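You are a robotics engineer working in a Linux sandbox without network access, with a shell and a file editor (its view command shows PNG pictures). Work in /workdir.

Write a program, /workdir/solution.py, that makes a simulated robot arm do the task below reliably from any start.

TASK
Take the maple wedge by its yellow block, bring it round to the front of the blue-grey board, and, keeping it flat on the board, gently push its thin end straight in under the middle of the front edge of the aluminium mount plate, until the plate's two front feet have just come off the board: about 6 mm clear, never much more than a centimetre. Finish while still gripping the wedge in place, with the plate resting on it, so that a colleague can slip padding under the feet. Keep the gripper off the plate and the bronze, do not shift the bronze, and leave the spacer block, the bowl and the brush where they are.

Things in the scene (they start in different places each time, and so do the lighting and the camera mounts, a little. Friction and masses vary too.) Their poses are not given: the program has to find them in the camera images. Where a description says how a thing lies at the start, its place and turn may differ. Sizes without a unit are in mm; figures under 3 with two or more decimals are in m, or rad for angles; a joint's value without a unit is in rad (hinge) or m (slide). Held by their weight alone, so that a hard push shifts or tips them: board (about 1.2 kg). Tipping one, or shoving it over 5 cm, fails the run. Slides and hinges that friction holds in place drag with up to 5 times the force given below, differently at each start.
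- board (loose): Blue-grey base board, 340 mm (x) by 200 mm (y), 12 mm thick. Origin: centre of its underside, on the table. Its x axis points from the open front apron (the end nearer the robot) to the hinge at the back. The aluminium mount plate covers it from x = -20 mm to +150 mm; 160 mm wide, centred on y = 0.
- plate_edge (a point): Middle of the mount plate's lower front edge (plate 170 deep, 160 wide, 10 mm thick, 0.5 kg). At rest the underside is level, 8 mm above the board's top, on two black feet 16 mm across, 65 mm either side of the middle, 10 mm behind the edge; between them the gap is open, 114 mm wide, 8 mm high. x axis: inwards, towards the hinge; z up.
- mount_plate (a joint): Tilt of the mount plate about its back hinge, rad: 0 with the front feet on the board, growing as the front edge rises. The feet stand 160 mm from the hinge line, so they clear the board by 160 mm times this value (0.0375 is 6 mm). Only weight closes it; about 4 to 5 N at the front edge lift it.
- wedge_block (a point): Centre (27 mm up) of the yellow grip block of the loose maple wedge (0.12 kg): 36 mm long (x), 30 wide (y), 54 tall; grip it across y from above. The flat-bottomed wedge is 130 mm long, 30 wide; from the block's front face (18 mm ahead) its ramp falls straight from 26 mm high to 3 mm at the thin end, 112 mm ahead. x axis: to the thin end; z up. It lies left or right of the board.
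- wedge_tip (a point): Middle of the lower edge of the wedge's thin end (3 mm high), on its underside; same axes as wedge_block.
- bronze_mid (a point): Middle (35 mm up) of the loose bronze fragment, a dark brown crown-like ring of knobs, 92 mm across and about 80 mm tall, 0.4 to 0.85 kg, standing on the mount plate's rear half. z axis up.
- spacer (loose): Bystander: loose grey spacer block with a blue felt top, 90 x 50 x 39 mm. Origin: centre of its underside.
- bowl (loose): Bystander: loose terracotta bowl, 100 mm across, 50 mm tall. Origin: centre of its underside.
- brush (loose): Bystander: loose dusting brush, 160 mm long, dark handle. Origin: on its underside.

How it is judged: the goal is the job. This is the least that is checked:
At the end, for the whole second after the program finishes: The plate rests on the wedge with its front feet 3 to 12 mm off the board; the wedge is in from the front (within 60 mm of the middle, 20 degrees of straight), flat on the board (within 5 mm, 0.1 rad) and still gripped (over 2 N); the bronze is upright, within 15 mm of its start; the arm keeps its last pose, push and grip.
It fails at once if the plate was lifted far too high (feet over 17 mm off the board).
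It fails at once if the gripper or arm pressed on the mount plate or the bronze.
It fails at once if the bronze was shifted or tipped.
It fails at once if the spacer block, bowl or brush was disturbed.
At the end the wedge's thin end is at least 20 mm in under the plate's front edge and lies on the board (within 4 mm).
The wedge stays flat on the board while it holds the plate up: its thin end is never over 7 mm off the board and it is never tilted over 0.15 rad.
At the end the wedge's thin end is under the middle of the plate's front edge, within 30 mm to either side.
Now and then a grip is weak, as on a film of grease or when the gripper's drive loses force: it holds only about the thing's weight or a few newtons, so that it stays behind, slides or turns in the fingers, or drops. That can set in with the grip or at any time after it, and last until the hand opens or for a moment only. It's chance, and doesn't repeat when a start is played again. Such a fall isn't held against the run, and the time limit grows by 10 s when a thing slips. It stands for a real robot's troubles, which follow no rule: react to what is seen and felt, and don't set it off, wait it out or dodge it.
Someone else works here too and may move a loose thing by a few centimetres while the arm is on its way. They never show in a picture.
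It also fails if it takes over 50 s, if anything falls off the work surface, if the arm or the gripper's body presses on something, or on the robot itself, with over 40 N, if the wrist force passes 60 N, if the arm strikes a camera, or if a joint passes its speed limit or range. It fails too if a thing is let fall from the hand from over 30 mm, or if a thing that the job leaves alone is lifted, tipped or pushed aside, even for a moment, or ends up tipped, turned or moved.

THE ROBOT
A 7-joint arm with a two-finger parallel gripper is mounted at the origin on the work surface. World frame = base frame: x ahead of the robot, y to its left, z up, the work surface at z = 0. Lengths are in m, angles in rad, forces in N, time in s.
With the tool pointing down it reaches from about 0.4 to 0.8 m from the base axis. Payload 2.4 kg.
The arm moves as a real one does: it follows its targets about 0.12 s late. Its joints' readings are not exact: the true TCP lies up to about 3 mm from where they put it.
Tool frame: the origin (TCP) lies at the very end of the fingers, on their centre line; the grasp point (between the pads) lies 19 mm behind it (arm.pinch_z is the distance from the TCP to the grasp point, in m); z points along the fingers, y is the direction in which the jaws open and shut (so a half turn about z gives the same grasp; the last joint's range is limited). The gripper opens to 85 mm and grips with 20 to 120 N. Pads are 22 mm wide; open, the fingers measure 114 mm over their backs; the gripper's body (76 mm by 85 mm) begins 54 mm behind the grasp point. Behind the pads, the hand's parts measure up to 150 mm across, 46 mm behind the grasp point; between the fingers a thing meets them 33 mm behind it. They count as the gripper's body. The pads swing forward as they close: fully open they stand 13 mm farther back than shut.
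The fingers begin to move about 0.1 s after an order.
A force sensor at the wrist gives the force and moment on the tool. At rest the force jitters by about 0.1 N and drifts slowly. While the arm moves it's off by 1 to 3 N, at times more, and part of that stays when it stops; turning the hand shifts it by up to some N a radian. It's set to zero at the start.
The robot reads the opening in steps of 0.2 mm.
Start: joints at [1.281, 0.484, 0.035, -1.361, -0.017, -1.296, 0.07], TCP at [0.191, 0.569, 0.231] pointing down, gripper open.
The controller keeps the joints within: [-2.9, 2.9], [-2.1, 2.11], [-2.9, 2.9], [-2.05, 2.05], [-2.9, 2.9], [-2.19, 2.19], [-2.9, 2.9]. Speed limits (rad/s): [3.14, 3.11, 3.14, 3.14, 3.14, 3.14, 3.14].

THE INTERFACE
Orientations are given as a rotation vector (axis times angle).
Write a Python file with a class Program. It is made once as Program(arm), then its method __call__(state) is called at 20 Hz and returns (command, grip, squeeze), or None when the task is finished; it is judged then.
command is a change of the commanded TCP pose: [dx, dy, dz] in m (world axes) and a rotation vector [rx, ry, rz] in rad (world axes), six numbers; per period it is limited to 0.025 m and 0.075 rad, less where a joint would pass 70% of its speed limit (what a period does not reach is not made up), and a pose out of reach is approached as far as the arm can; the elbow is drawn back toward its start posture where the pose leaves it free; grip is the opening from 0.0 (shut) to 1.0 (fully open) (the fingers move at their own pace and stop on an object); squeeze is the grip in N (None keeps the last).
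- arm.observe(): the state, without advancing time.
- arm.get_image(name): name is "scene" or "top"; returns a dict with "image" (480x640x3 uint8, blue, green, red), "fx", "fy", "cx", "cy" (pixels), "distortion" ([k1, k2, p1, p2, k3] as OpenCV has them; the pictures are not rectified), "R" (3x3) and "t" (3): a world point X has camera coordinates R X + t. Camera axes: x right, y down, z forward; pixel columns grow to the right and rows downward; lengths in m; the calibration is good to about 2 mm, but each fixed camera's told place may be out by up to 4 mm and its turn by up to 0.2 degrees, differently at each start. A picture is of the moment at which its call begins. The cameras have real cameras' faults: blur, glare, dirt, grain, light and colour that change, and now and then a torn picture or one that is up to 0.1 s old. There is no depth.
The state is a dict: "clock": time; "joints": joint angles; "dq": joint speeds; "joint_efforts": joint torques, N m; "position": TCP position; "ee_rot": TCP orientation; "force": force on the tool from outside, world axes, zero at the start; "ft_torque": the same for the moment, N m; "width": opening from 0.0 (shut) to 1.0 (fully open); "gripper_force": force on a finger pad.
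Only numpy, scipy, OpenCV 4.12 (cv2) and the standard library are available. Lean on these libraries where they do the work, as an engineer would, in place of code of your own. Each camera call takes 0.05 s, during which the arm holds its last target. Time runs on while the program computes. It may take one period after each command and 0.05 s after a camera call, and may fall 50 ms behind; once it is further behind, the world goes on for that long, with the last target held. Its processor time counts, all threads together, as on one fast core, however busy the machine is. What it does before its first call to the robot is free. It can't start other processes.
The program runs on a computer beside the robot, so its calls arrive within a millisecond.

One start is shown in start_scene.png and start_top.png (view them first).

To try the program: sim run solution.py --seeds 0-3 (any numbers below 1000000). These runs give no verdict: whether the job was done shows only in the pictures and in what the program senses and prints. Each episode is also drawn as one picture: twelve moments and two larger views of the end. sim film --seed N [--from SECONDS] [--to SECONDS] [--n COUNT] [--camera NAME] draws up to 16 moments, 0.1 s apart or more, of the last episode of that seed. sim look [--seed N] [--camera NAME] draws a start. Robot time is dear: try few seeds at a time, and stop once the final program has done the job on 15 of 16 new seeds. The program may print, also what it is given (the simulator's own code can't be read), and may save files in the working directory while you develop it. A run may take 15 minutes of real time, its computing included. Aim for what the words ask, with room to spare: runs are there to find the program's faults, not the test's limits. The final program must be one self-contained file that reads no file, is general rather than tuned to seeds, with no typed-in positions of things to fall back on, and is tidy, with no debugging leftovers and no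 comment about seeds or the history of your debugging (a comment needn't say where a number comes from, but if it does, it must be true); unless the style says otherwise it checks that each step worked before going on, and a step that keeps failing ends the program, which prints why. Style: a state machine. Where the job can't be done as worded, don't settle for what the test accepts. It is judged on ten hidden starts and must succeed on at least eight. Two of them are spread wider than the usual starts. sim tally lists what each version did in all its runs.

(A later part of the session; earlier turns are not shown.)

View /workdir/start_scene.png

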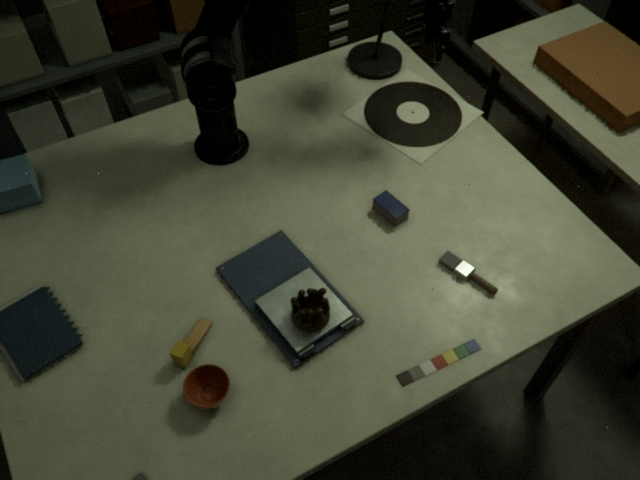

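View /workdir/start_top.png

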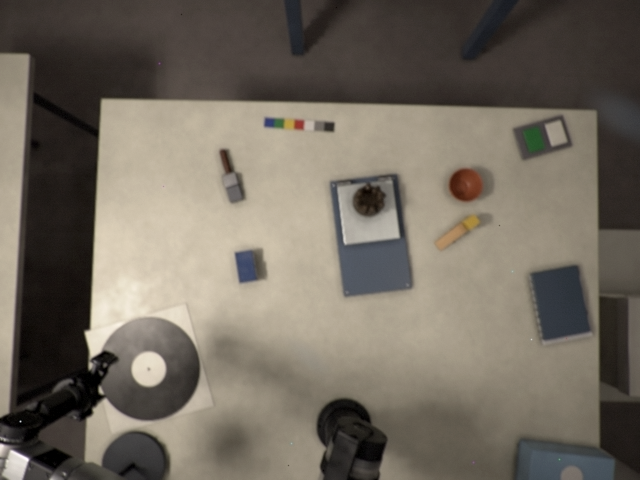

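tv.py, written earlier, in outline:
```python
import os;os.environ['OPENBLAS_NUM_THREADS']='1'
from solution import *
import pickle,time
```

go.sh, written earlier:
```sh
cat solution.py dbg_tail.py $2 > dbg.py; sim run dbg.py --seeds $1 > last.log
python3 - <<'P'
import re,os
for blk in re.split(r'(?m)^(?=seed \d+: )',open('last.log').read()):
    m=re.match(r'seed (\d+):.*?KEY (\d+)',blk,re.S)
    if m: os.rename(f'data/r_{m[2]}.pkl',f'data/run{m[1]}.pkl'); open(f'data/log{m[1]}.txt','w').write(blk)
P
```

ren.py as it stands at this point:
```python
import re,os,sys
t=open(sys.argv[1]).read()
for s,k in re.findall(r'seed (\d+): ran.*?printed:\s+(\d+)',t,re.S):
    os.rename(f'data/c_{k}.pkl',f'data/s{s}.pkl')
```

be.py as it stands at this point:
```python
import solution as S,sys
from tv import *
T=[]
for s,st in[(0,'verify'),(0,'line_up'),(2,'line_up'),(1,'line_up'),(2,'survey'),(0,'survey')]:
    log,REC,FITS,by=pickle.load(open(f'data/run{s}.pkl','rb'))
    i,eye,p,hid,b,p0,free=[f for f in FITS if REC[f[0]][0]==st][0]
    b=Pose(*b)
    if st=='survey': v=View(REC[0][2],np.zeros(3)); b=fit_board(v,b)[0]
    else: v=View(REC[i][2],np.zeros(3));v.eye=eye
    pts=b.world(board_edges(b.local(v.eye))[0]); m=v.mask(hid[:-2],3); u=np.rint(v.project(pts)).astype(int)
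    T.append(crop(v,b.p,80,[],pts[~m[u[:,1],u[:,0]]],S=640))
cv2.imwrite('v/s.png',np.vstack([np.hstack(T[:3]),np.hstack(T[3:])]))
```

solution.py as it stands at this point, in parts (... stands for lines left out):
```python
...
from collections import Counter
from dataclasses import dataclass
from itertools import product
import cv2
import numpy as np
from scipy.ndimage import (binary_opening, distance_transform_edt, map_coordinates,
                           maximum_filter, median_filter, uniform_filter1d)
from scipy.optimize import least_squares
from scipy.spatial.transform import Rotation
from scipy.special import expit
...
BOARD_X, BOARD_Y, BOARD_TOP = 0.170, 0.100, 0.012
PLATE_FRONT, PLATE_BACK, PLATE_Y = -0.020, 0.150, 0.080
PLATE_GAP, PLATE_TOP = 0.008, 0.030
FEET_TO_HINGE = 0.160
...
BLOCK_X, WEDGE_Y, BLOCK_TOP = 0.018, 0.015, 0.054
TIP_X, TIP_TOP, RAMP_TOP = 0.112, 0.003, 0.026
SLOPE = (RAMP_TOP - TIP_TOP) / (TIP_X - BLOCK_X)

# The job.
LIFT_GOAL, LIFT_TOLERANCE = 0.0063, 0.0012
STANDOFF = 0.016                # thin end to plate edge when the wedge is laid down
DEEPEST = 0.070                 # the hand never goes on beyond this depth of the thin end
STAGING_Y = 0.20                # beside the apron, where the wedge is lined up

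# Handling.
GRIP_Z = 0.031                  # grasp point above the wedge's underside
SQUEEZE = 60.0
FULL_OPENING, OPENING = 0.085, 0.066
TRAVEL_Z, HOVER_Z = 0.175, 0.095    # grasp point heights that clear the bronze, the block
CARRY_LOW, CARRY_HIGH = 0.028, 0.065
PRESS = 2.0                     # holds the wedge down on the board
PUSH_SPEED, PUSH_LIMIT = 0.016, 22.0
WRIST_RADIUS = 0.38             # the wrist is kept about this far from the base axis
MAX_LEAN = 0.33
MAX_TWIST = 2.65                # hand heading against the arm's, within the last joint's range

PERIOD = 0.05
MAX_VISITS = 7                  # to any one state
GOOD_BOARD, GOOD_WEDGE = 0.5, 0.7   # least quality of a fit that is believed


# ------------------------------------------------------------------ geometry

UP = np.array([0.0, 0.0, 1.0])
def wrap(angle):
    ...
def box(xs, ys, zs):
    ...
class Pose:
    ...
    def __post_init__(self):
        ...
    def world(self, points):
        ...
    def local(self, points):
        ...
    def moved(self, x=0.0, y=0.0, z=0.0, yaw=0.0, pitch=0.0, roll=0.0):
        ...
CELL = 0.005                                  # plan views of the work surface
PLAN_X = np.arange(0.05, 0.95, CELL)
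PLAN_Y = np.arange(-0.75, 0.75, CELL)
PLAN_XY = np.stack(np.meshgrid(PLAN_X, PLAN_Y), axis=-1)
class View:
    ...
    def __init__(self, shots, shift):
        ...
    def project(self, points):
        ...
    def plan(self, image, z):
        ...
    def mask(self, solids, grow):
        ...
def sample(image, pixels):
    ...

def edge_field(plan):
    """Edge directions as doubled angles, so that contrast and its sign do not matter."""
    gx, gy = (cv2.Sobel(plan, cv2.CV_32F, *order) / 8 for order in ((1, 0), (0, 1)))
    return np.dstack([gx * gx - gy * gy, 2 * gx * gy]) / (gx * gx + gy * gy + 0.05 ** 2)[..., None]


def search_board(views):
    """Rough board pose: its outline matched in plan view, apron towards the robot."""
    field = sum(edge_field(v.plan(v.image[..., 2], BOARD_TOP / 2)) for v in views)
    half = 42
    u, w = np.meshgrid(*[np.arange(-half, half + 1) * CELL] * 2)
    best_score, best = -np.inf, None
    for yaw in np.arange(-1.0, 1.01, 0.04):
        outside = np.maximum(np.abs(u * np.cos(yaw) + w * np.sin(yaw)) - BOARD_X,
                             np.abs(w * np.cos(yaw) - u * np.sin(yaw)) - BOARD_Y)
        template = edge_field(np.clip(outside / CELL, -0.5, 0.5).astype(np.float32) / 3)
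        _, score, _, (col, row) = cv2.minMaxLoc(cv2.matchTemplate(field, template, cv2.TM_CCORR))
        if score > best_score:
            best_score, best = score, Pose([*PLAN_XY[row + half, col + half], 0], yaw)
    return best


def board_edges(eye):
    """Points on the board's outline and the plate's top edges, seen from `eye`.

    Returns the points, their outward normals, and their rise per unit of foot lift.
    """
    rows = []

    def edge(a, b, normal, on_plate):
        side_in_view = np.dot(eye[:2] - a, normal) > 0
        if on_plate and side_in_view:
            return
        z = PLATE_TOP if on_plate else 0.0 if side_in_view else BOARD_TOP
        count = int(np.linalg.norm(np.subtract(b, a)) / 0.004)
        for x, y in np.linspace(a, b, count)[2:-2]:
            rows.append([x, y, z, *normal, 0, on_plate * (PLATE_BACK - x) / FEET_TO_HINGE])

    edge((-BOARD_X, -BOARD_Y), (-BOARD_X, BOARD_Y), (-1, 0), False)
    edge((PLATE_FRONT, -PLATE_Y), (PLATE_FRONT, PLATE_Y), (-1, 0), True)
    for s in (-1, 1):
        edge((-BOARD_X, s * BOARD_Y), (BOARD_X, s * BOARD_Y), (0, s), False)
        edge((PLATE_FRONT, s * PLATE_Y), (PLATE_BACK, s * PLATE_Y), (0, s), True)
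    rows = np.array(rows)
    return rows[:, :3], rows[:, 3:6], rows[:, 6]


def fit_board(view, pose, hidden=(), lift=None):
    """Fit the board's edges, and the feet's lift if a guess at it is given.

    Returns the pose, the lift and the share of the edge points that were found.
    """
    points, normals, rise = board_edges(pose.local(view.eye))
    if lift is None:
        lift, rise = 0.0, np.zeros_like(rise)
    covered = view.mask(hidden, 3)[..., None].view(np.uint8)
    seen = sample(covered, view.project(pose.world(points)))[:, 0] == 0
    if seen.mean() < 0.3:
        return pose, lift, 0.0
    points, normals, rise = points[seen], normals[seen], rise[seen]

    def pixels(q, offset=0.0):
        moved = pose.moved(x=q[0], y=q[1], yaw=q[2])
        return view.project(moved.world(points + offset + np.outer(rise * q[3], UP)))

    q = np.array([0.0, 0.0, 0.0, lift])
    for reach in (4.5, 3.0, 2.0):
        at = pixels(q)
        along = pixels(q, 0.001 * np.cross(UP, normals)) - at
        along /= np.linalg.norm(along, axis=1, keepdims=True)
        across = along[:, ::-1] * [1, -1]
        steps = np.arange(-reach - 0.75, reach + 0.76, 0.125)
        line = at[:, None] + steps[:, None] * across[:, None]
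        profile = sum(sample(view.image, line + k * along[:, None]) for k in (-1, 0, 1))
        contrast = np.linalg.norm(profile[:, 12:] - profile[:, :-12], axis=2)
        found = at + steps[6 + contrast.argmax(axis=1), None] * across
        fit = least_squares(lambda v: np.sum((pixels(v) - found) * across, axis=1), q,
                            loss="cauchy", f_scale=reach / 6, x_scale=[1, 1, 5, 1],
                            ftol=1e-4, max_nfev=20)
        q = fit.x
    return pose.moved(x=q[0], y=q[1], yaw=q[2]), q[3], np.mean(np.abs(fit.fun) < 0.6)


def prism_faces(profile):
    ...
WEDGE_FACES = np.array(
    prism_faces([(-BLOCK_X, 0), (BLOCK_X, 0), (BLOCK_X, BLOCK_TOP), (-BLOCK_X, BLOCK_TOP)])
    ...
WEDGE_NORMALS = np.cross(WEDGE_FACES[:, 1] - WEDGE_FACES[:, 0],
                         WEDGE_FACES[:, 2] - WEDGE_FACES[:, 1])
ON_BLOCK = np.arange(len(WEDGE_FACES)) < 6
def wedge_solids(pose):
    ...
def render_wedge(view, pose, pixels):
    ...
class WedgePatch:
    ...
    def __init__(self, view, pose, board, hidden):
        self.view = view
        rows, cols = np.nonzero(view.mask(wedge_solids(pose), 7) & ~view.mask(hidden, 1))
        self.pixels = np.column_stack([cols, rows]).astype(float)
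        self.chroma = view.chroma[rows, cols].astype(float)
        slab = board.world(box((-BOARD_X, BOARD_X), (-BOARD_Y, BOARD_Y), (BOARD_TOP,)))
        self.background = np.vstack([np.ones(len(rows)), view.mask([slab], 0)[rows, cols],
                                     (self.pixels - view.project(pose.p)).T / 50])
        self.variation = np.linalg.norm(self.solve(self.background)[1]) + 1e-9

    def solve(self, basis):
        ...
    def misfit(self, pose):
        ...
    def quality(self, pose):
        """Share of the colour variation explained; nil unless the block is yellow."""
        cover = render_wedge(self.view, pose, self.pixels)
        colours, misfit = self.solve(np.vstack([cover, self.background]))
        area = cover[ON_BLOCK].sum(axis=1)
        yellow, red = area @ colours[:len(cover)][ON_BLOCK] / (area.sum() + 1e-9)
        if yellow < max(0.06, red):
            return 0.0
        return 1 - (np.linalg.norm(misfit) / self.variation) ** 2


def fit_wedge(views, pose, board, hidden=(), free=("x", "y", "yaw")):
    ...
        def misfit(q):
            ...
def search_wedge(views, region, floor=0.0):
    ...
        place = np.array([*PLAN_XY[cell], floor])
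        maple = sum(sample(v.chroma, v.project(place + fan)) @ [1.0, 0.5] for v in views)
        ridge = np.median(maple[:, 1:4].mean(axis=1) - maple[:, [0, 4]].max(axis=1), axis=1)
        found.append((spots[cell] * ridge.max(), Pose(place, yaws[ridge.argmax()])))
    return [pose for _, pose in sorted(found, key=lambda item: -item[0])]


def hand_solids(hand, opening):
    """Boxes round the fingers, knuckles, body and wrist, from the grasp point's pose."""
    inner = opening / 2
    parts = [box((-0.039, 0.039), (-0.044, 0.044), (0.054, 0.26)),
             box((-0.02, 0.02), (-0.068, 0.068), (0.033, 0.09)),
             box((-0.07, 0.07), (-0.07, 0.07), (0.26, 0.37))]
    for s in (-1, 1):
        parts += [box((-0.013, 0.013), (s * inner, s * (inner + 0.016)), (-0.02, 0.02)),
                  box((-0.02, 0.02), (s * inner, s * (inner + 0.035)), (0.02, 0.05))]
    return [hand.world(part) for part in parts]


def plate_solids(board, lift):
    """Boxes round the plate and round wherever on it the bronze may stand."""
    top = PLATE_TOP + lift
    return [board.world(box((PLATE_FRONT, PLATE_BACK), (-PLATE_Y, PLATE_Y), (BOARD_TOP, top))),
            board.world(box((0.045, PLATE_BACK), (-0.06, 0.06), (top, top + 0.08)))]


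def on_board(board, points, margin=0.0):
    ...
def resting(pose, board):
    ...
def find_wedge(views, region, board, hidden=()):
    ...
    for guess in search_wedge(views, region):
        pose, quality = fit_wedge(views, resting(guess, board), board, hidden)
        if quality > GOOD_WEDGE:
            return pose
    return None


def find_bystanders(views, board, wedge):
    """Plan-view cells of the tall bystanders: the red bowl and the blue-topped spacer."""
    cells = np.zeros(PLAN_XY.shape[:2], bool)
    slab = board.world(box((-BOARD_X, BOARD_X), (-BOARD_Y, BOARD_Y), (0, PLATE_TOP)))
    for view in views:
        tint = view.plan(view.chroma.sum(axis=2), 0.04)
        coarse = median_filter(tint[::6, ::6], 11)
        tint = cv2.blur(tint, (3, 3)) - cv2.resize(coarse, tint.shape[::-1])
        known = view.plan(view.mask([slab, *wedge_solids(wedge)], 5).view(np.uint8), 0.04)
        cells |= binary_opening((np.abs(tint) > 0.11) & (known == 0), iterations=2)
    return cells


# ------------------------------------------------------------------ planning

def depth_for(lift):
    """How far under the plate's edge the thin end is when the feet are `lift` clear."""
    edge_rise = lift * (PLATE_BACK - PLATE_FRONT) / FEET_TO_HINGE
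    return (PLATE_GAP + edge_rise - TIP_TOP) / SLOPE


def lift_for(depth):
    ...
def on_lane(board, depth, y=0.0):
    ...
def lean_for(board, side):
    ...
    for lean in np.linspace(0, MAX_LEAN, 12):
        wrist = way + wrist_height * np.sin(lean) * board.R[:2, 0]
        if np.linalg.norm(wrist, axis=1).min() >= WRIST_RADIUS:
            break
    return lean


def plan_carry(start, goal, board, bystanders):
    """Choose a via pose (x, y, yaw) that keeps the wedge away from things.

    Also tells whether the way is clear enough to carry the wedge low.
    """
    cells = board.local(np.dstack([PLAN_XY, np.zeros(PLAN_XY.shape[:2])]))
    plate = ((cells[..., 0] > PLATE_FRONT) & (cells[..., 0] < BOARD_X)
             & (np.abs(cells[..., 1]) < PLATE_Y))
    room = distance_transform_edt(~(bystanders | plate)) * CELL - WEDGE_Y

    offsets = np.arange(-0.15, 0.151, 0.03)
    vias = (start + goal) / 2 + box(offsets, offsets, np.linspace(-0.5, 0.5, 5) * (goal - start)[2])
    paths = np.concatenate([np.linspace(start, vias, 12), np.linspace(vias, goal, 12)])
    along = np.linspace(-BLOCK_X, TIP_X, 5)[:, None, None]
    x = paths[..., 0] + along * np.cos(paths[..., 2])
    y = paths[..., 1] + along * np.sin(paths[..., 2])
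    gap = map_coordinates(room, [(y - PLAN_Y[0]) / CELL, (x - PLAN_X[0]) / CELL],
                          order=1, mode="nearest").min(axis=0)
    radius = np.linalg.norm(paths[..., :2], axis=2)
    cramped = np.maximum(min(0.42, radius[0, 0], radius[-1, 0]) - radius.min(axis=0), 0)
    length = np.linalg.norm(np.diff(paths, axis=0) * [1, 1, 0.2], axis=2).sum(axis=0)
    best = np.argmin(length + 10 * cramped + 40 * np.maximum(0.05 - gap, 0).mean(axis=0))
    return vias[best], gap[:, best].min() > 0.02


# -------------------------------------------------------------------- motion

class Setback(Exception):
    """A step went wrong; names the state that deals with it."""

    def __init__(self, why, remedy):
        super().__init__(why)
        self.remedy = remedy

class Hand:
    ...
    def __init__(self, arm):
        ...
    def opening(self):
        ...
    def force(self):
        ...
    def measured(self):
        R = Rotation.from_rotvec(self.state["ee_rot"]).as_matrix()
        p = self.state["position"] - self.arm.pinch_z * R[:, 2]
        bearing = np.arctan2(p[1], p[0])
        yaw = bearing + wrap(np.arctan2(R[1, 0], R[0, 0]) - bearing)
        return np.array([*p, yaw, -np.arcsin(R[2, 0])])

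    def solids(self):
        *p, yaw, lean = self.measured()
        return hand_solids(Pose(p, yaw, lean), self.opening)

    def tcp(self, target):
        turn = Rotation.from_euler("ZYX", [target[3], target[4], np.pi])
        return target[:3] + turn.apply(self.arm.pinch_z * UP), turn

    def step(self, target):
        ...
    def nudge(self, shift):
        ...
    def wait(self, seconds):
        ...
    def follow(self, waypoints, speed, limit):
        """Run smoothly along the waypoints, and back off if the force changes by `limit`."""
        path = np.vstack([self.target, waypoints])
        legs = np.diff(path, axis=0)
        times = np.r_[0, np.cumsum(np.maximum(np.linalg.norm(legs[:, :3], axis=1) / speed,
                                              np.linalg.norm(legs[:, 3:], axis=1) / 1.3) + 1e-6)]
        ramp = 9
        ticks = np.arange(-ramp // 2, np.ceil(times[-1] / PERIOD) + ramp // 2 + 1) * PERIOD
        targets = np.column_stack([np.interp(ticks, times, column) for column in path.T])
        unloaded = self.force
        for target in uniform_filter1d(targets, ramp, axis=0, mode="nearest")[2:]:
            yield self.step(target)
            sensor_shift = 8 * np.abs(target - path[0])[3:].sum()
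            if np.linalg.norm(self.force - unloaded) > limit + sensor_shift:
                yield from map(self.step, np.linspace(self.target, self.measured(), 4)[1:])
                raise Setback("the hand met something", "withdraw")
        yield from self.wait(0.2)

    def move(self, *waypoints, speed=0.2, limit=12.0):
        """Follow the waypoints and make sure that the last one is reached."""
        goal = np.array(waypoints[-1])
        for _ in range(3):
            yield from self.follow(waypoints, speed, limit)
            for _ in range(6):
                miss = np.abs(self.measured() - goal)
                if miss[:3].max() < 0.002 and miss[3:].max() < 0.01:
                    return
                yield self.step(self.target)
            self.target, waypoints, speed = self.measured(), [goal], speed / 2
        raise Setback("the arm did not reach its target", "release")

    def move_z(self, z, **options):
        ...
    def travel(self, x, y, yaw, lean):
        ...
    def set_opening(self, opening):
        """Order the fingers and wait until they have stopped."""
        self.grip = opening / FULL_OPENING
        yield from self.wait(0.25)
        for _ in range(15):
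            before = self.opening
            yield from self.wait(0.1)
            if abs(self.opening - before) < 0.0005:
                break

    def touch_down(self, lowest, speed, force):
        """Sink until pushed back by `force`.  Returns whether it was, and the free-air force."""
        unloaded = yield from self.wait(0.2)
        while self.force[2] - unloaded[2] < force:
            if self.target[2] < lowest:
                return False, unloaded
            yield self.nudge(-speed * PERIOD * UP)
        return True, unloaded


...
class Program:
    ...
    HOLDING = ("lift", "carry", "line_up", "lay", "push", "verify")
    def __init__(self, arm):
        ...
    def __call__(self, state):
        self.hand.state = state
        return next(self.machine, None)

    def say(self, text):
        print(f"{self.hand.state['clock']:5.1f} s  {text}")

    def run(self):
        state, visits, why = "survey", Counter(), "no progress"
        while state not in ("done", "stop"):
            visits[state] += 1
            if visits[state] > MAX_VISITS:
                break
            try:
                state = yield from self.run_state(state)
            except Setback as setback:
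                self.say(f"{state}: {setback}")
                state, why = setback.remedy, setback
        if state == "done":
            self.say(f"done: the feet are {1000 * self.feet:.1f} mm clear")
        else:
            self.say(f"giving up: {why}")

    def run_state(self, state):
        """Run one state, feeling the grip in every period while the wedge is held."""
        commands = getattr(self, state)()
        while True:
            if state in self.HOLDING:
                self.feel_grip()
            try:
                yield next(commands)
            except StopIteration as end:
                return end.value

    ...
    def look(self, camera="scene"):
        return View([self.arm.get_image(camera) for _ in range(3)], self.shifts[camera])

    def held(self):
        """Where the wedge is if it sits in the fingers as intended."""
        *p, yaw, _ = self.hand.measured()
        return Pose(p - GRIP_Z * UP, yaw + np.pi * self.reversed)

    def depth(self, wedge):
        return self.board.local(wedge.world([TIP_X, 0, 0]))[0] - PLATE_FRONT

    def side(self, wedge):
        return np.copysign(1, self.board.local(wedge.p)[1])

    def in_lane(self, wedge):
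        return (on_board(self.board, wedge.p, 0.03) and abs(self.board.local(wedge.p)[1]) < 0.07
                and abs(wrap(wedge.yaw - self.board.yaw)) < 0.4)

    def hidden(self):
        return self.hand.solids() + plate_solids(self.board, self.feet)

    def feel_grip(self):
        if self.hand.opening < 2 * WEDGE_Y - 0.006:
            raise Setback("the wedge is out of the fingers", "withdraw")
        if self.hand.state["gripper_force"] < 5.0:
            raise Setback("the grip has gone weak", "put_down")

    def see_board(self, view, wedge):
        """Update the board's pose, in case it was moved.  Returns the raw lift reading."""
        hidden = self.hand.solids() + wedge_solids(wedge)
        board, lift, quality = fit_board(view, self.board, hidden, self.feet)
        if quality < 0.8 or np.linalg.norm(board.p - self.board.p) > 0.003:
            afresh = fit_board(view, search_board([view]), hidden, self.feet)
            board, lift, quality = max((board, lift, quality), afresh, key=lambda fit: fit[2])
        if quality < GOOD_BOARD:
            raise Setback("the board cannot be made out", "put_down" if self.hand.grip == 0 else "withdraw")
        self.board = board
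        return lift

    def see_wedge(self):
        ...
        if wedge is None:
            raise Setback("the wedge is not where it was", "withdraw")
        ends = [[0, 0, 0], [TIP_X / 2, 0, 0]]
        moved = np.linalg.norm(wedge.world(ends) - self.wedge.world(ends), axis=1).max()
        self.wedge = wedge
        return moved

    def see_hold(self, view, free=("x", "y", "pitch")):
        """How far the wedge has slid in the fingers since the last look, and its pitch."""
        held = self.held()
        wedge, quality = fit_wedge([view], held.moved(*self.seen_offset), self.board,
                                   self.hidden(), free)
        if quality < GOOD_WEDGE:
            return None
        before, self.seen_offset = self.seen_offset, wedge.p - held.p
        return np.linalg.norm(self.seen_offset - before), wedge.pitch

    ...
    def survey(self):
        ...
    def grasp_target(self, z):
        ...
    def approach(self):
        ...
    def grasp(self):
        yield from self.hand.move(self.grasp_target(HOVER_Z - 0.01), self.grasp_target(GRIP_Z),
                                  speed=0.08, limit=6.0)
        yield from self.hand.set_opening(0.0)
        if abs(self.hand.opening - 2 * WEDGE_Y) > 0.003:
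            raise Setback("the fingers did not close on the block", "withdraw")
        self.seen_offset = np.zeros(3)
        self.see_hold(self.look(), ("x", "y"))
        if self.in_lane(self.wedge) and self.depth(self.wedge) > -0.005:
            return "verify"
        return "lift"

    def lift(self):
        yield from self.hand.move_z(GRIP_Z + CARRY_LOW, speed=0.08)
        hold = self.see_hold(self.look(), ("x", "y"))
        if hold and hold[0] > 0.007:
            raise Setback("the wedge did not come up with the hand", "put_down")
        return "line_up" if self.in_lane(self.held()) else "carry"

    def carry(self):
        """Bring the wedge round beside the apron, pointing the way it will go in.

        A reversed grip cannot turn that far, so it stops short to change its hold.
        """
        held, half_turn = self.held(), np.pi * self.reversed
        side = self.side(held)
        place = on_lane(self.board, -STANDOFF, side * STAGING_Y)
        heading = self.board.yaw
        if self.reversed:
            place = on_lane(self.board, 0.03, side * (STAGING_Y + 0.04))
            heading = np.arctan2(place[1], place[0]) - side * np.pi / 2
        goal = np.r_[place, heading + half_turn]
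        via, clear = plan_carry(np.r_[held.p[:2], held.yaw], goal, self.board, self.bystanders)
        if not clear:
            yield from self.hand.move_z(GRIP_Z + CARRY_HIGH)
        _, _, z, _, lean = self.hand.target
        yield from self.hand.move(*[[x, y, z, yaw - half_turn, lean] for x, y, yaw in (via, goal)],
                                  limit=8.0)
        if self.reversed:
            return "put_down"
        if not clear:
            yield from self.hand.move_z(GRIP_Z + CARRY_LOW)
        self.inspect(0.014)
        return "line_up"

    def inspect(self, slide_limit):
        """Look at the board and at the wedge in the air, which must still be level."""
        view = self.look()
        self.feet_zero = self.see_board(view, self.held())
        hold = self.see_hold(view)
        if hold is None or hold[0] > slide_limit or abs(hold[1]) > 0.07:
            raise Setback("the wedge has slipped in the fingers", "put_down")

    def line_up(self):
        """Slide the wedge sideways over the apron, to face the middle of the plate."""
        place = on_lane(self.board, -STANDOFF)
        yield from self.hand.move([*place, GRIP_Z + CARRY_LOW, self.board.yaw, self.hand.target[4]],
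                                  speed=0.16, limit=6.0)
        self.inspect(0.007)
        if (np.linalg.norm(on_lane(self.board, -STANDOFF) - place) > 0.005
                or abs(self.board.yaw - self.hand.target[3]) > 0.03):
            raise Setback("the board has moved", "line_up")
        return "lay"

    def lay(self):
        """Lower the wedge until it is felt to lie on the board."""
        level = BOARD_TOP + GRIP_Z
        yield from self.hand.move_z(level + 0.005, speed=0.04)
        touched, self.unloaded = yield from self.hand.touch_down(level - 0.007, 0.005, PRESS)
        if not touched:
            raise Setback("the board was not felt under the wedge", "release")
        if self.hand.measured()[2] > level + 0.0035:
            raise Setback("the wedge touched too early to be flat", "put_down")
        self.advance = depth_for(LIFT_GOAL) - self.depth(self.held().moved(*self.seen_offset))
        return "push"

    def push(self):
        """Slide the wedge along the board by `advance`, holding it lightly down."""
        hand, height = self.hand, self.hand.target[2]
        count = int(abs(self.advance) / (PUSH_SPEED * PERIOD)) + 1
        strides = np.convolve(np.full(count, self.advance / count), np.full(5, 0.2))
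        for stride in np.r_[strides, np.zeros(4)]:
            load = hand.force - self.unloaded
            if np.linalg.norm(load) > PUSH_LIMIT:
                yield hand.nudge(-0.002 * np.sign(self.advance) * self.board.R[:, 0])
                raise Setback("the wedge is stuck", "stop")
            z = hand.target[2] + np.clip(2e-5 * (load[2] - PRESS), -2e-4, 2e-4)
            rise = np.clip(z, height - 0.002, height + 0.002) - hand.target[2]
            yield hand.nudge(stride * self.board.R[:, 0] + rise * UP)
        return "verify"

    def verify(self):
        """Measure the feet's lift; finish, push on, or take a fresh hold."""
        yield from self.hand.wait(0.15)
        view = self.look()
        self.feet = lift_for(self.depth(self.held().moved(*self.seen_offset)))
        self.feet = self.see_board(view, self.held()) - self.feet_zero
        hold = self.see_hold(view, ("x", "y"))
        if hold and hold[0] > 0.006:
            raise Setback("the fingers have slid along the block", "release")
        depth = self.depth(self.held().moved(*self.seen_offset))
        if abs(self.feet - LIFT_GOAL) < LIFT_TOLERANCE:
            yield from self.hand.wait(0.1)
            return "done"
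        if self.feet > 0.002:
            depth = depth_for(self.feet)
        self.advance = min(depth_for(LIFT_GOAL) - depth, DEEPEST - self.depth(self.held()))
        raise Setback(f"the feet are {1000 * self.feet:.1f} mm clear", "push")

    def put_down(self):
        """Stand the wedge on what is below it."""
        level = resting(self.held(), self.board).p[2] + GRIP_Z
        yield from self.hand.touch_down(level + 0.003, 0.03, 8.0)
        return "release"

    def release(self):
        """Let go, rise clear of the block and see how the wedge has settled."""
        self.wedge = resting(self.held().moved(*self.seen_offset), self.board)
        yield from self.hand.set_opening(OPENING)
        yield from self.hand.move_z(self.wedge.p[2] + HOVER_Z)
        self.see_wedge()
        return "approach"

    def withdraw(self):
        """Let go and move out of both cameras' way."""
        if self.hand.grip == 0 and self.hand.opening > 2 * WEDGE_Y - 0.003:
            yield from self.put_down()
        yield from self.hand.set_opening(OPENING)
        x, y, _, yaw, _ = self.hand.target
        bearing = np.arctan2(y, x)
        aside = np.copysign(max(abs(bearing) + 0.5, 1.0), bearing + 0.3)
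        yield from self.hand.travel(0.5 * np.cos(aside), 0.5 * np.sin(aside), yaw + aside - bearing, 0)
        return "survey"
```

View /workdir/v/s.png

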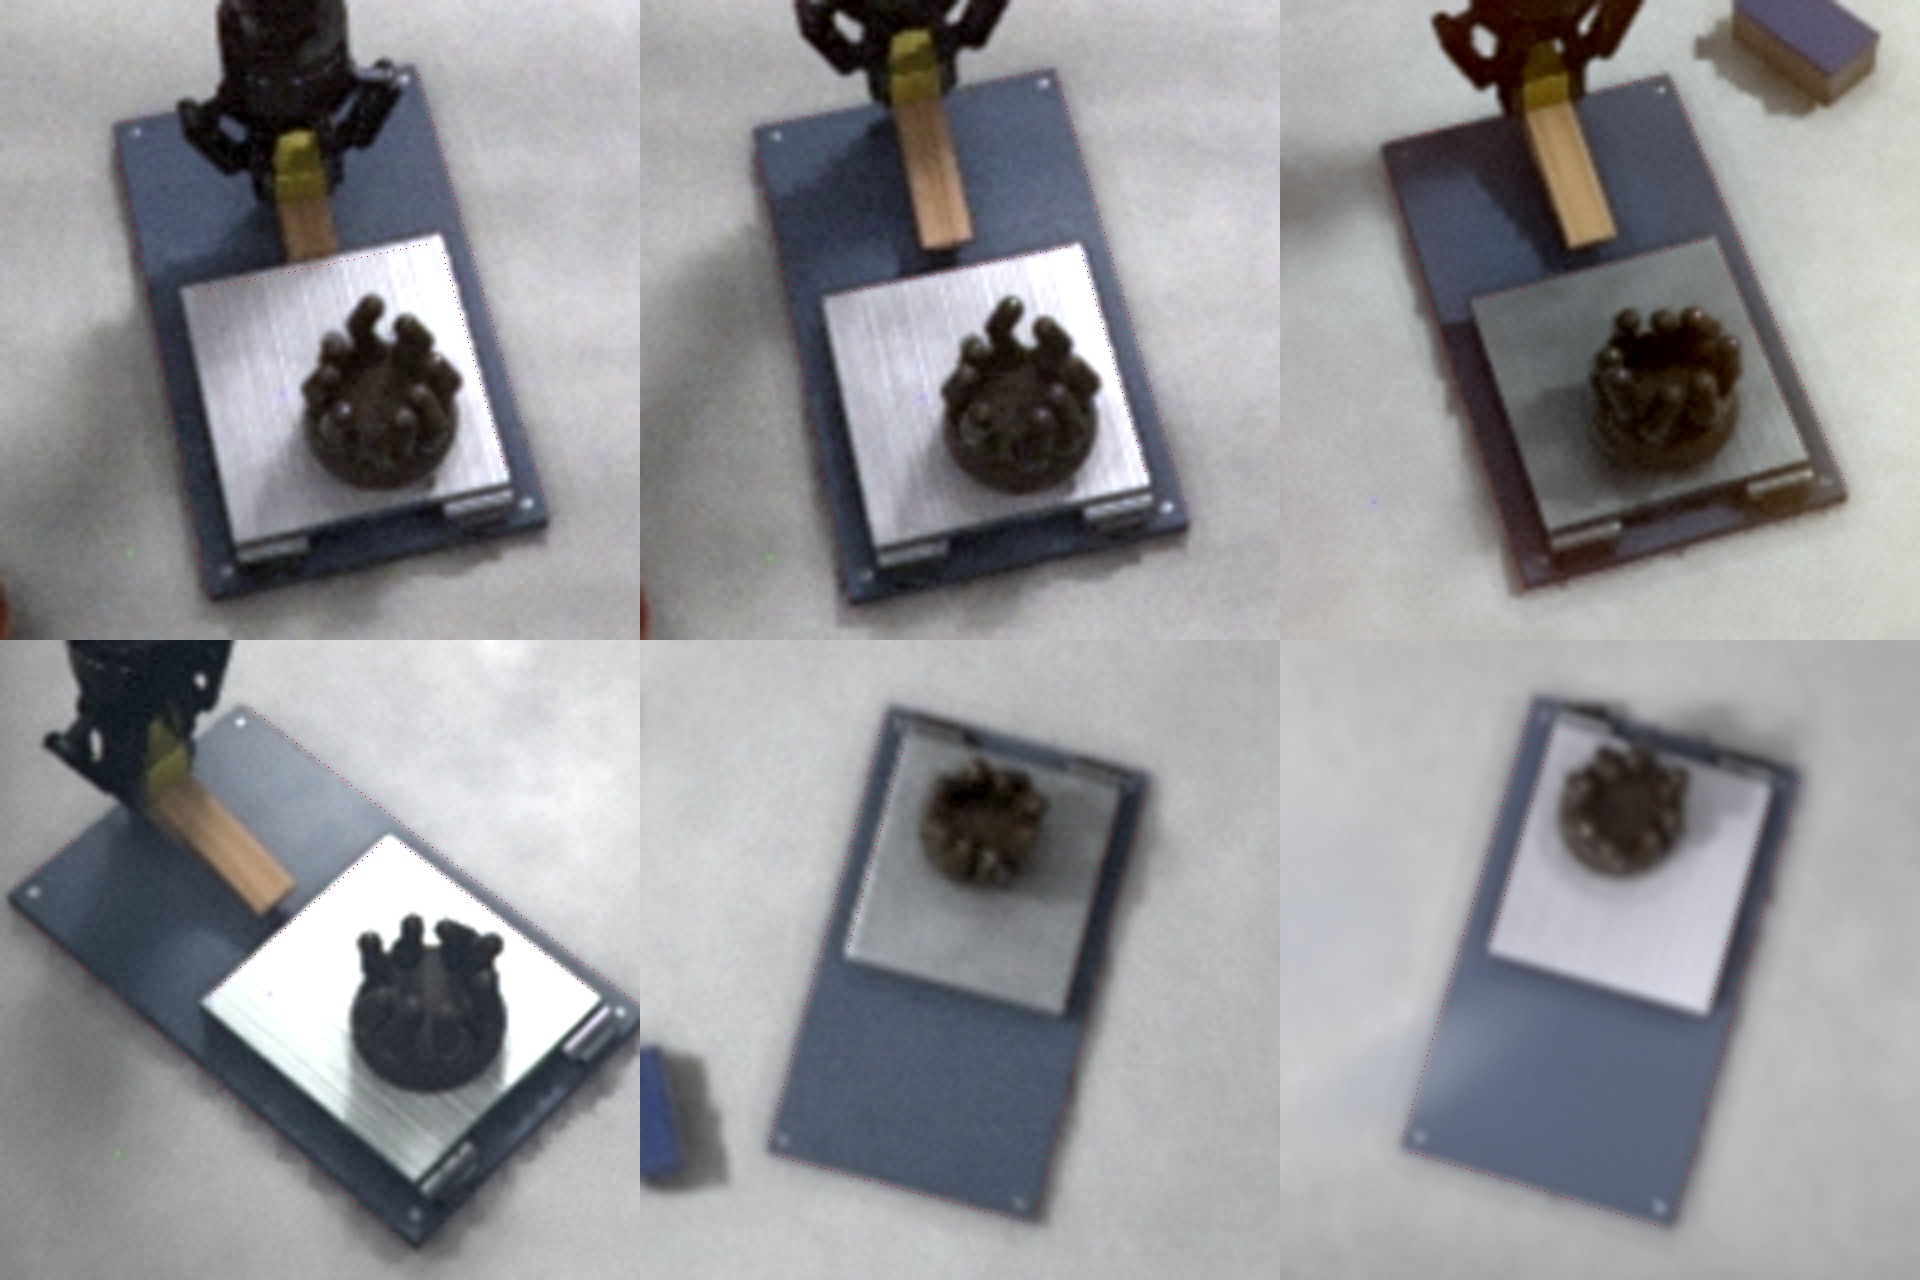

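```bash
cd /workdir; python3 - <<'E'
s=open('solution.py').read()
def rep(a,b):
    global s
    assert s.count(a)==1,a
    s=s.replace(a,b)
rep('''        if on_plate and side_in_view:
            return
''','')
rep('''    edge((-BOARD_X, -BOARD_Y), (-BOARD_X, BOARD_Y), (-1, 0), False)
    edge((PLATE_FRONT, -PLATE_Y), (PLATE_FRONT, PLATE_Y), (-1, 0), True)
    for s in (-1, 1):
''','''    for s, plate_x in ((-1, PLATE_FRONT), (1, PLATE_BACK)):
        edge((s * BOARD_X, -BOARD_Y), (s * BOARD_X, BOARD_Y), (s, 0), False)
        edge((plate_x, -PLATE_Y), (plate_x, PLATE_Y), (s, 0), True)
''')
rep('''profile = sum(sample(view.image, line + k * along[:, None]) for k in (-1, 0, 1))''','''profile = np.log(0.5 + sum(sample(view.image, line + k * along[:, None]) for k in (-1, 0, 1)))''')
open('solution.py','w').write(s)
E
cat > tb.py <<'E'
import pickle,numpy as np
np.set_printoptions(precision=2,suppress=True,linewidth=200)
src=open('solution.py').read()
for c in('0.1','0.5','2','50'):
    g={'__name__':'__main__'};exec(src.replace('np.log(0.5 +',f'np.log({c} +'),g);O=[]
    for s in range(20):
        d=pickle.load(open(f'data/s{s}.pkl','rb'));V=[g['View'](d[n][:3],np.zeros(3)) for n in('top','scene')]
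        b=g['search_board'](V);t=g['fit_board'](V[0],b);f=g['fit_board'](V[1],b,(),0.)
        O.append([t[2],f[2],f[1]*1e3,*(t[0].p-f[0].p)[:2]*1e3,(t[0].yaw-f[0].yaw)*100])
    O=np.array(O);print(c,O.mean(0),O.std(0),O.min(0))
E
python3 tb.py
```

```text
0.1 [ 0.76  0.77  1.16 -1.76  0.79  0.03] [0.07 0.11 1.17 5.07 3.41 0.34] [  0.68   0.57  -1.92 -10.08  -5.35  -0.62]
0.5 [ 0.78  0.78  0.85 -1.56  0.74  0.02] [0.07 0.1  1.13 4.98 3.44 0.33] [ 0.68  0.58 -2.06 -9.75 -5.66 -0.7 ]
2 [ 0.81  0.81  0.3  -1.28  0.67 -0.01] [0.07 0.1  1.08 4.93 3.44 0.31] [ 0.72  0.63 -2.37 -9.72 -6.06 -0.64]
50 [ 0.81  0.83 -0.4  -0.99  0.54 -0.07] [0.07 0.1  0.99 4.91 3.43 0.31] [ 0.72  0.66 -2.84 -9.6  -6.66 -0.67]
```

```bash
cd /workdir; cat > ed.py <<'E'
s=open('solution.py').read()
def rep(a,b):
    global s
    assert s.count(a)==1,a
    s=s.replace(a,b)
def sec(a,b,t):
    global s
    i=s.index(a);j=s.index(b,i) if b else len(s)
    s=s[:i]+t+s[j:]
def save(): open('solution.py','w').write(s)
E
python3 - <<'E'
from ed import *
rep('np.log(0.5 + sum(sample(view.image, line + k * along[:, None]) for k in (-1, 0, 1)))','sum(sample(view.image, line + k * along[:, None]) for k in (-1, 0, 1))')
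rep('np.abs(fit.fun) < 0.6','np.abs(fit.fun) < 0.9')
rep('~view.mask(hidden, 1)','~view.mask(hidden, 0)')
rep('''nil unless the block is yellow."""''','''nil if the block shows and is not yellow."""''')
rep('if yellow < max(0.06, red):','if area.sum() > 90 and yellow < max(0.06, red):')
sec('def hand_solids','def plate_solids','''def hand_solids(hand, opening, sides):
    """Boxes round the body, knuckles, wrist and the fingers on the given sides."""
    inner = opening / 2 + 0.001
    parts = [box((-0.036, 0.036), (-0.044, 0.044), (0.058, 0.26)),
             box((-0.016, 0.016), (-0.068, 0.068), (0.033, 0.09)),
             box((-0.07, 0.07), (-0.07, 0.07), (0.26, 0.37))]
    for s in sides:
        parts += [box((-0.012, 0.012), (s * inner, s * (inner + 0.016)), (-0.02, 0.02)),
                  box((-0.018, 0.018), (s * inner, s * (inner + 0.035)), (0.024, 0.05))]
    return [hand.world(part) for part in parts]


''')
rep('''    def solids(self):
        *p, yaw, lean = self.measured()
        return hand_solids(Pose(p, yaw, lean), self.opening)
''','''    def solids(self, eye=None):
        """Boxes round the hand; given an eye, without the finger on the far side from it."""
        *p, yaw, lean = self.measured()
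        pose = Pose(p, yaw, lean)
        sides = (-1, 1) if eye is None else (np.sign(pose.local(eye)[1]),)
        return hand_solids(pose, self.opening, sides)
''')
rep('''    def hidden(self):
        return self.hand.solids() +''','''    def hidden(self, eye=None):
        return self.hand.solids(eye) +''')
rep('self.hidden(), free)','self.hidden(view.eye), free)')
save()
E
cat > th.py <<'E'
import sys
from tv import *
class A: pinch_z=.0187
for s in sys.argv[1:]:
    log,REC,FITS,by=pickle.load(open(f'data/run{s}.pkl','rb'))
    for i,eye,p,hid,b,p0,free in FITS:
        if REC[i][0] not in('grasp','lift','carry','line_up','verify'):continue
        a=A();st=[l for l in log if l['name']==REC[i][0]][-1];a.observe=lambda:st;h=Hand(a);m=h.measured();held=Pose(m[:3]-GRIP_Z*UP,m[3])
        v=View(REC[i][2],np.zeros(3));v.eye=eye;b=Pose(*b);l=.006*(REC[i][0]=='verify')
        H=h.solids(eye)+plate_solids(b,l);o=''
        for fr,pp in((('x','y'),0),(('x','y','pitch'),0),(('x','y','pitch'),-.12)):
            w,q=fit_wedge([v],held.moved(pitch=pp),b,H,fr);o+=f' | {held.local(w.world([0,0,GRIP_Z]))[:2]*1e3} {w.pitch:.3f} {q:.2f}'
        B=fit_board(v,b,h.solids()+wedge_solids(held),l)
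        print(s,REC[i][0],o,'B',B[0].p*1e3,'%.1f %.2f'%(B[1]*1e3,B[2]))
E
python3 th.py 0 1 2
```

```text
0 grasp  | [-0.6  0.7] 0.000 0.95 | [-0.7  0.8] 0.004 0.95 | [-1.3  1.3] 0.019 0.95 B [557.5 -51.4   0. ] 0.9 0.78
0 lift  | [-0.8  0.5] 0.000 0.95 | [-0.9  1. ] 0.019 0.95 | [-1.1  0.9] 0.014 0.95 B [557.5 -51.3   0. ] 0.7 0.79
0 carry  | [-3.8  1.4] 0.000 0.92 | [-3.8  1.4] 0.005 0.92 | [-4.3  1.3] 0.003 0.92 B [557.5 -51.3   0. ] 0.6 0.78
0 line_up  | [-1.8  2.8] 0.000 0.92 | [-2.9  3. ] 0.034 0.92 | [-2.9  3.1] 0.030 0.92 B [557.6 -51.5   0. ] 1.0 0.85
0 verify  | [-2.5  3.3] 0.000 0.92 | [-3.6  3.6] 0.126 0.92 | [-3.5  3.2] -0.099 0.92 B [557.8 -51.6   0. ] 7.4 0.85
1 grasp  | [0.1 2.6] 0.000 0.95 | [1.7 6. ] 0.050 0.95 | [1.8 6.3] 0.053 0.96 B [578.9 -46.7   0. ] -2.0 0.98
1 lift  | [0.2 2.7] 0.000 0.96 | [1.6 5.9] 0.047 0.96 | [1.7 6.1] 0.049 0.97 B [578.9 -46.6   0. ] -2.1 0.98
1 carry  | [0.  2.8] 0.000 0.88 | [0.  2.8] 0.001 0.88 | [-1.9  4.3] 0.025 0.89 B [578.9 -46.7   0. ] -2.0 0.99
1 line_up  | [1.4 2.6] 0.000 0.93 | [-1.  5.] 0.074 0.94 | [-1.   5.1] 0.074 0.94 B [578.8 -46.5   0. ] -1.7 0.98
2 grasp  | [ 0.3 -0.6] 0.000 0.97 | [ 0.5 -1.8] -0.030 0.97 | [ 0.5 -1.9] -0.032 0.97 B [563.1  72.3   0. ] -0.3 0.83
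2 lift  | [ 0.3 -0.9] 0.000 0.95 | [ 0.9 -2.6] -0.043 0.96 | [ 1.  -2.7] -0.045 0.96 B [563.   72.3   0. ] -0.3 0.83
2 carry  | [-3.2  5.3] 0.000 0.94 | [-4.8  5.4] 0.042 0.94 | [-4.7  5.4] 0.039 0.94 B [563.2  72.3   0. ] -0.4 0.86
2 line_up  | [-2.7  6.5] 0.000 0.95 | [0.1 5.6] -0.052 0.95 | [0.2 5.6] -0.054 0.95 B [562.9  72.5   0. ] -0.8 0.88
```

```bash
cd /workdir; python3 - <<'E'
from ed import *
rep('STAGING_Y = 0.20 ','STAGING_Y = 0.15 ')
rep('MAX_VISITS = 7                  # to any one state','MAX_SETBACKS = 4                # of one kind in one state')
sec('def find_bystanders','# ------------------------------------------------------------------ planning','''def find_bystanders(views, board, wedge):
    """Plan-view cells of tall things (the red bowl, the blue-topped spacer) and of dark ones."""
    tall, dark = np.zeros(PLAN_XY.shape[:2], bool), np.ones(PLAN_XY.shape[:2], bool)
    slab = board.world(box((-BOARD_X, BOARD_X), (-BOARD_Y, BOARD_Y), (0, PLATE_TOP)))
    for view in views:
        other = ~view.mask([slab, *plate_solids(board, 0), *wedge_solids(wedge)], 5)
        tint = view.plan(view.chroma.sum(axis=2), 0.04)
        coarse = median_filter(tint[::6, ::6], 11)
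        tint = cv2.blur(tint, (3, 3)) - cv2.resize(coarse, tint.shape[::-1])
        tall |= binary_opening((np.abs(tint) > 0.11) * view.plan(other.view(np.uint8), 0.04),
                               iterations=2)
        dark &= view.plan((other & (view.image[..., 1] < 0.6)).view(np.uint8), 0.01) > 0
    return tall, binary_opening(dark)


''')
sec('def plan_carry','    offsets = np.arange(-0.15','''def plan_carry(start, goal, board, tall, dark):
    """Choose a via pose (x, y, yaw) that keeps the wedge away from the board and bystanders.

    Also tells whether the way is clear enough to carry the wedge low.
    """
''')
sec('    gap = map_coordinates(room','    radius = np.linalg.norm(paths','''
    def gaps(cells):
        at = [(y - PLAN_Y[0]) / CELL, (x - PLAN_X[0]) / CELL]
        room = distance_transform_edt(~cells) * CELL - WEDGE_Y
        return map_coordinates(room, at, order=1, mode="nearest").min(axis=0)

    gap = gaps(tall | on_board(board, np.dstack([PLAN_XY, np.zeros(tall.shape)])))
    crowding = np.maximum(0.045 - gap, 0) + 0.3 * np.maximum(0.03 - gaps(dark), 0)
''')
rep('40 * np.maximum(0.05 - gap, 0).mean(axis=0))','40 * crowding.mean(axis=0))')
rep('self.board, self.bystanders)','self.board, *self.bystanders)')
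rep('raise Setback("the hand met something", "withdraw")','raise Setback("the hand met something", "put_down")')
rep('[goal], speed / 2','[goal], np.min(speed) / 2')
rep('its target", "release")','its target", "put_down")')
rep('''"put_down" if self.hand.grip == 0 else "withdraw")''','"put_down")')
rep('''            yield self.nudge(-speed * PERIOD * UP)
''','''            yield self.nudge(-speed * PERIOD * UP)
        yield self.nudge(speed * ARM_LAG * UP)
''')
rep('PERIOD = 0.05\n','PERIOD, ARM_LAG = 0.05, 0.12\n')
sec('    def run(self):','    def run_state','''    def run(self):
        state, setbacks = "survey", Counter()
        while state != "done":
            try:
                state = yield from self.run_state(state)
            except Setback as setback:
                setbacks[state, setback.remedy] += 1
                if setback.remedy is None or setbacks[state, setback.remedy] >= MAX_SETBACKS:
                    self.say(f"giving up in {state}: {setback}")
                    return
                self.say(f"{state}: {setback}")
                state = setback.remedy
        self.say(f"done: the feet are {1000 * self.feet:.1f} mm clear")

''')
rep('names the state that deals with it."""','names the state that deals with it, if any can."""')
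rep('stuck", "stop")','stuck", None)')
rep('if quality < 0.8 or np','if quality < 0.7 or np')
sec('    def see_hold','    # States','''    def see_slide(self, view):
        """How far the wedge has moved in the fingers since the last look; None if unseen."""
        wedge, quality = fit_wedge([view], self.seen(), self.board, self.hidden(view.eye), ("x", "y"))
        if quality < GOOD_WEDGE:
            return None
        before, self.seen_offset = self.seen_offset, wedge.p - self.held().p
        return np.linalg.norm(self.seen_offset - before)

    def inspect(self, slide_limit):
        """Look at the board and at the wedge in the air, which must still be level."""
        view = self.look()
        self.feet_zero = self.see_board(view, self.held())
        slide = self.see_slide(view)
        wedge, _ = fit_wedge([view], self.seen(), self.board, self.hidden(view.eye),
                             ("x", "y", "pitch"))
        if slide is None or slide > slide_limit or abs(wedge.pitch) > 0.14:
            raise Setback("the wedge has slipped in the fingers", "put_down")

''')
i=s.rindex('    def inspect');j=s.index('    def line_up')  if 0 else 0
import ed
i=ed.s.rindex('    def inspect');j=ed.s.index('    def line_up');ed.s=ed.s[:i]+ed.s[j:]
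ed.s=ed.s.replace('self.held().moved(*self.seen_offset)','self.seen()')
rep('''    def depth(self, wedge)''','''    def seen(self):
        """Where the camera should see the held wedge, going by the last look."""
        return self.held().moved(*self.seen_offset)

    def depth(self, wedge)''')
rep('''        self.see_hold(self.look(), ("x", "y"))
        if self.in_lane''','''        self.see_slide(self.look())
        if self.in_lane''')
rep('''CARRY_LOW, speed=0.08)
        hold = self.see_hold(self.look(), ("x", "y"))
        if hold and hold[0] > 0.007:''','''CARRY_LOW, speed=0.08, limit=30.0)
        slide = self.see_slide(self.look())
        if slide is not None and slide > 0.005:''')
rep('self.inspect(0.014)','self.inspect(0.016)')
rep('''        place = on_lane(self.board, -STANDOFF)
        yield from self.hand.move([*place, GRIP_Z + CARRY_LOW, self.board.yaw, self.hand.target[4]],
                                  speed=0.16, limit=6.0)
        self.inspect(0.007)''','''        aside = np.clip(self.board.local(self.held().p)[1], -BOARD_Y, BOARD_Y)
        rim, place = on_lane(self.board, -STANDOFF, aside), on_lane(self.board, -STANDOFF)
        rest = GRIP_Z + CARRY_LOW, self.board.yaw, self.hand.target[4]
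        yield from self.hand.move([*rim, *rest], [*place, *rest], speed=(0.05, 0.14), limit=5.0)
        self.inspect(0.006)''')
rep('level - 0.007, 0.005, PRESS)','level - 0.007, 0.004, 1.5)')
rep('2e-5 * (load[2] - PRESS), -2e-4, 2e-4','1e-5 * (load[2] - PRESS), -5e-5, 5e-5')
rep('np.zeros(4)]','np.zeros(10)]')
rep('''        hold = self.see_hold(view, ("x", "y"))
        if hold and hold[0] > 0.006:''','''        slide = self.see_slide(view)
        if slide is not None and slide > 0.006:''')
sec('    def put_down',None,'''    def put_down(self):
        """Stand the wedge, if it is in the fingers, on the table or well on the board."""
        if self.hand.grip == 0 and self.hand.opening > WEDGE_Y:
            x, y, _ = self.board.local(self.held().p)
            if x < PLATE_FRONT - TIP_X and abs(abs(y) - BOARD_Y) < 0.03:
                clear_y = np.copysign(BOARD_Y + np.copysign(0.03, abs(y) - BOARD_Y), y)
                shift = (clear_y - y) * self.board.R[:, 1]
                yield from self.hand.move(self.hand.target + [*shift, 0, 0], speed=0.08, limit=30.0)
            level = resting(self.held(), self.board).p[2] + GRIP_Z
            yield from self.hand.touch_down(level + 0.003, 0.03, 8.0)
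        return "release"

    def release(self):
        """Let go, rise clear of the block and see how the wedge has settled."""
        if self.hand.grip == 0:
            self.wedge = resting(self.seen(), self.board)
        if self.hand.opening > WEDGE_Y:
            yield from self.hand.set_opening(OPENING)
        yield from self.hand.move_z(max(self.hand.target[2], self.wedge.p[2] + HOVER_Z), limit=30.0)
        yield from self.hand.set_opening(OPENING)
        self.see_wedge()
        return "approach"

    def withdraw(self):
        """Move the empty hand out of both cameras' way."""
        x, y, _, yaw, _ = self.hand.target
        bearing = np.arctan2(y, x)
        aside = np.copysign(np.clip(abs(bearing) + 0.5, 0.9, 1.3), bearing + 0.3)
        yield from self.hand.travel(0.5 * np.cos(aside), 0.5 * np.sin(aside), yaw + aside - bearing, 0)
        return "survey"
''')
rep('out of the fingers", "withdraw")','out of the fingers", "release")')
rep('on the block", "withdraw")','on the block", "release")')
rep('''        self.grip = opening / FULL_OPENING
''','''        self.grip = opening / FULL_OPENING
        if abs(self.opening - opening) < 0.002:
            return
''')
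save()
E
cat > sm.sh <<'E'
grep -E '^seed.*: |peaks| s  |Error|Trace|File' last.log | sed 's/peaks.*limit)://'
E
bash go.sh 1-8; bash sm.sh; grep -E '> (push|verify)' last.log
```

```text
seed 1: ran (20.65 s, 0.25 s of it while the program computed)
   {'wrist_N': 12.55, 'joint_speed': 0.19}
     19.4 s  done: the feet are 5.4 mm clear
seed 2: ran (21.91 s, 0.31 s of it while the program computed)
   {'wrist_N': 15.62, 'joint_speed': 0.37}; upsets: ['wedge was moved 19 mm at 3.0 s']
      3.6 s  approach: the wedge has moved
     20.6 s  done: the feet are 5.9 mm clear
seed 3: ran (22.87 s, 0.27 s of it while the program computed)
   {'wrist_N': 12.12, 'joint_speed': 0.48}; upsets: ['wedge was moved 25 mm at 3.4 s']
      4.2 s  approach: the wedge has moved
     21.6 s  done: the feet are 5.9 mm clear
seed 4: stopped at 44.67 s: the program stopped with an error, or used up its computing time (44.67 s, 0.27 s of it while the program computed)
   {'wrist_N': 16.56, 'joint_speed': 0.18}
    Traceback (most recent call last):
      File "/workdir/dbg.py", line 914, in __call__
    OSError: [Errno 27] File too large
      5.7 s  lift: the grip has gone weak
     13.5 s  carry: the wedge has slipped in the fingers
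     19.4 s  lift: the grip has gone weak
     30.3 s  lay: the wedge touched too early to be flat
     44.7 s  done: the feet are 5.3 mm clear
seed 5: ran (21.82 s, 0.23 s of it while the program computed)
   {'wrist_N': 12.86, 'joint_speed': 0.44}
     20.5 s  done: the feet are 5.8 mm clear
seed 6: ran (39.84 s, 0.29 s of it while the program computed)
   {'wrist_N': 7.14, 'joint_speed': 0.37}
     19.5 s  lift: the wedge did not come up with the hand
     38.5 s  done: the feet are 5.7 mm clear
seed 7: ran (21.92 s, 0.27 s of it while the program computed)
   {'wrist_N': 11.66, 'joint_speed': 0.41}
     20.6 s  done: the feet are 5.3 mm clear
seed 8: ran (23.38 s, 0.28 s of it while the program computed)
   {'wrist_N': 11.12, 'joint_speed': 0.29}; upsets: ['wedge was moved 16 mm at 3.7 s']
      4.1 s  approach: the wedge has moved
     20.3 s  verify: the feet are 4.3 mm clear
     22.1 s  done: the feet are 6.1 mm clear
seed 1 drawn, picture: /workdir/pics/film_34_1.png
seed 2 drawn, picture: /workdir/pics/film_34_2.png
seed 3 drawn, picture: /workdir/pics/film_34_3.png
seed 4 drawn, picture: /workdir/pics/film_34_4.png
seed 5 drawn, picture: /workdir/pics/film_34_5.png
seed 6 drawn, picture: /workdir/pics/film_34_6.png
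seed 7 drawn, picture: /workdir/pics/film_34_7.png
seed 8 drawn, picture: /workdir/pics/film_34_8.png
     14.3 > push [436.9 -85.3  42.8] yaw 0.27 lean -0.00 w 29.7 gf 59 q7 -0.64 q4 -1.93 ('depth -15.6 F', array([-0.4,  1.2,  7.6]))
     18.9 > verify [497.8 -68.8  42.9] yaw 0.27 lean -0.00 w 29.7 gf 58 q7 -0.50 q4 -1.80 ('depth 47.4 F', array([-2.6, -0.8,  0.9]))
     15.4 > push [420.  108.2  43.1] yaw -0.24 lean -0.00 w 29.3 gf 60 q7 0.17 q4 -1.92 ('depth -15.7 F', array([-1.1,  0.4,  7.9]))
     20.2 > verify [484.4  92.7  44.1] yaw -0.24 lean -0.00 w 29.3 gf 59 q7 0.27 q4 -1.80 ('depth 50.6 F', array([-0.9,  0.5, -5.1]))
     16.8 > push [401.3  20.8  43. ] yaw 0.05 lean -0.00 w 29.3 gf 61 q7 -0.19 q4 -2.04 ('depth -15.1 F', array([-0.4,  1. ,  9.5]))
     21.2 > verify [460.1  23.9  43.2] yaw 0.05 lean 0.00 w 29.3 gf 61 q7 -0.18 q4 -1.89 ('depth 43.8 F', array([-5.5,  0.9, 11.4]))
     39.5 > push [435.9 -40.1  43.7] yaw -0.25 lean -0.00 w 29.3 gf 59 q7 0.10 q4 -1.99 ('depth -15.9 F', array([-1.4,  0.5,  8.4]))
     44.3 > verify [498.6 -56.1  43.8] yaw -0.25 lean 0.00 w 29.3 gf 59 q7 0.10 q4 -1.82 ('depth 48.8 F', array([-4.9,  0.2,  6.9]))
     15.5 > push [397.3  11.6  43.1] yaw -0.12 lean -0.00 w 29.3 gf 60 q7 -0.10 q4 -2.04 ('depth -15.6 F', array([-1.3,  1.5,  9.5]))
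     20.1 > verify [459.    3.7  43.3] yaw -0.12 lean 0.00 w 29.3 gf 60 q7 -0.10 q4 -1.88 ('depth 46.6 F', array([-5. , -0.3,  6.2]))
     33.7 > push [434.    0.8  43. ] yaw -0.07 lean -0.00 w 29.3 gf 59 q7 0.08 q4 -2.03 ('depth -15.6 F', array([-0.4,  0.6,  8.3]))
     38.1 > verify [492.9  -3.4  43.1] yaw -0.07 lean -0.00 w 29.3 gf 59 q7 0.08 q4 -1.87 ('depth 43.5 F', array([-3.5, -0.3,  4. ]))
     15.6 > push [332.4  -1.4  43.3] yaw -0.17 lean 0.18 w 29.3 gf 61 q7 -0.20 q4 -2.04 ('depth -15.7 F', array([ 0. ,  1.2, 11.5]))
     20.2 > verify [393.4 -11.6  43.5] yaw -0.17 lean 0.18 w 29.3 gf 61 q7 -0.20 q4 -1.88 ('depth 46.1 F', array([-4.6,  0.2,  5.4]))
     15.8 > push [340.3  -0.7  43.2] yaw 0.17 lean 0.15 w 29.5 gf 59 q7 -0.48 q4 -2.05 ('depth -15.5 F', array([ 0.1,  1.3, 10.9]))
     20.1 > verify [396.5   9.2  43.4] yaw 0.17 lean 0.15 w 29.5 gf 58 q7 -0.45 q4 -1.90 ('depth 41.6 F', array([-3.3,  0.1,  4. ]))
     20.3 > push [396.5   9.2  43.4] yaw 0.17 lean 0.15 w 29.5 gf 58 q7 -0.45 q4 -1.90 ('depth 41.6 F', array([-3.6,  0. ,  3.7]))
     21.7 > verify [405.8  10.7  43.5] yaw 0.17 lean 0.15 w 29.5 gf 58 q7 -0.43 q4 -1.88 ('depth 51.0 F', array([-3.4, -0.2,  1.3]))
```

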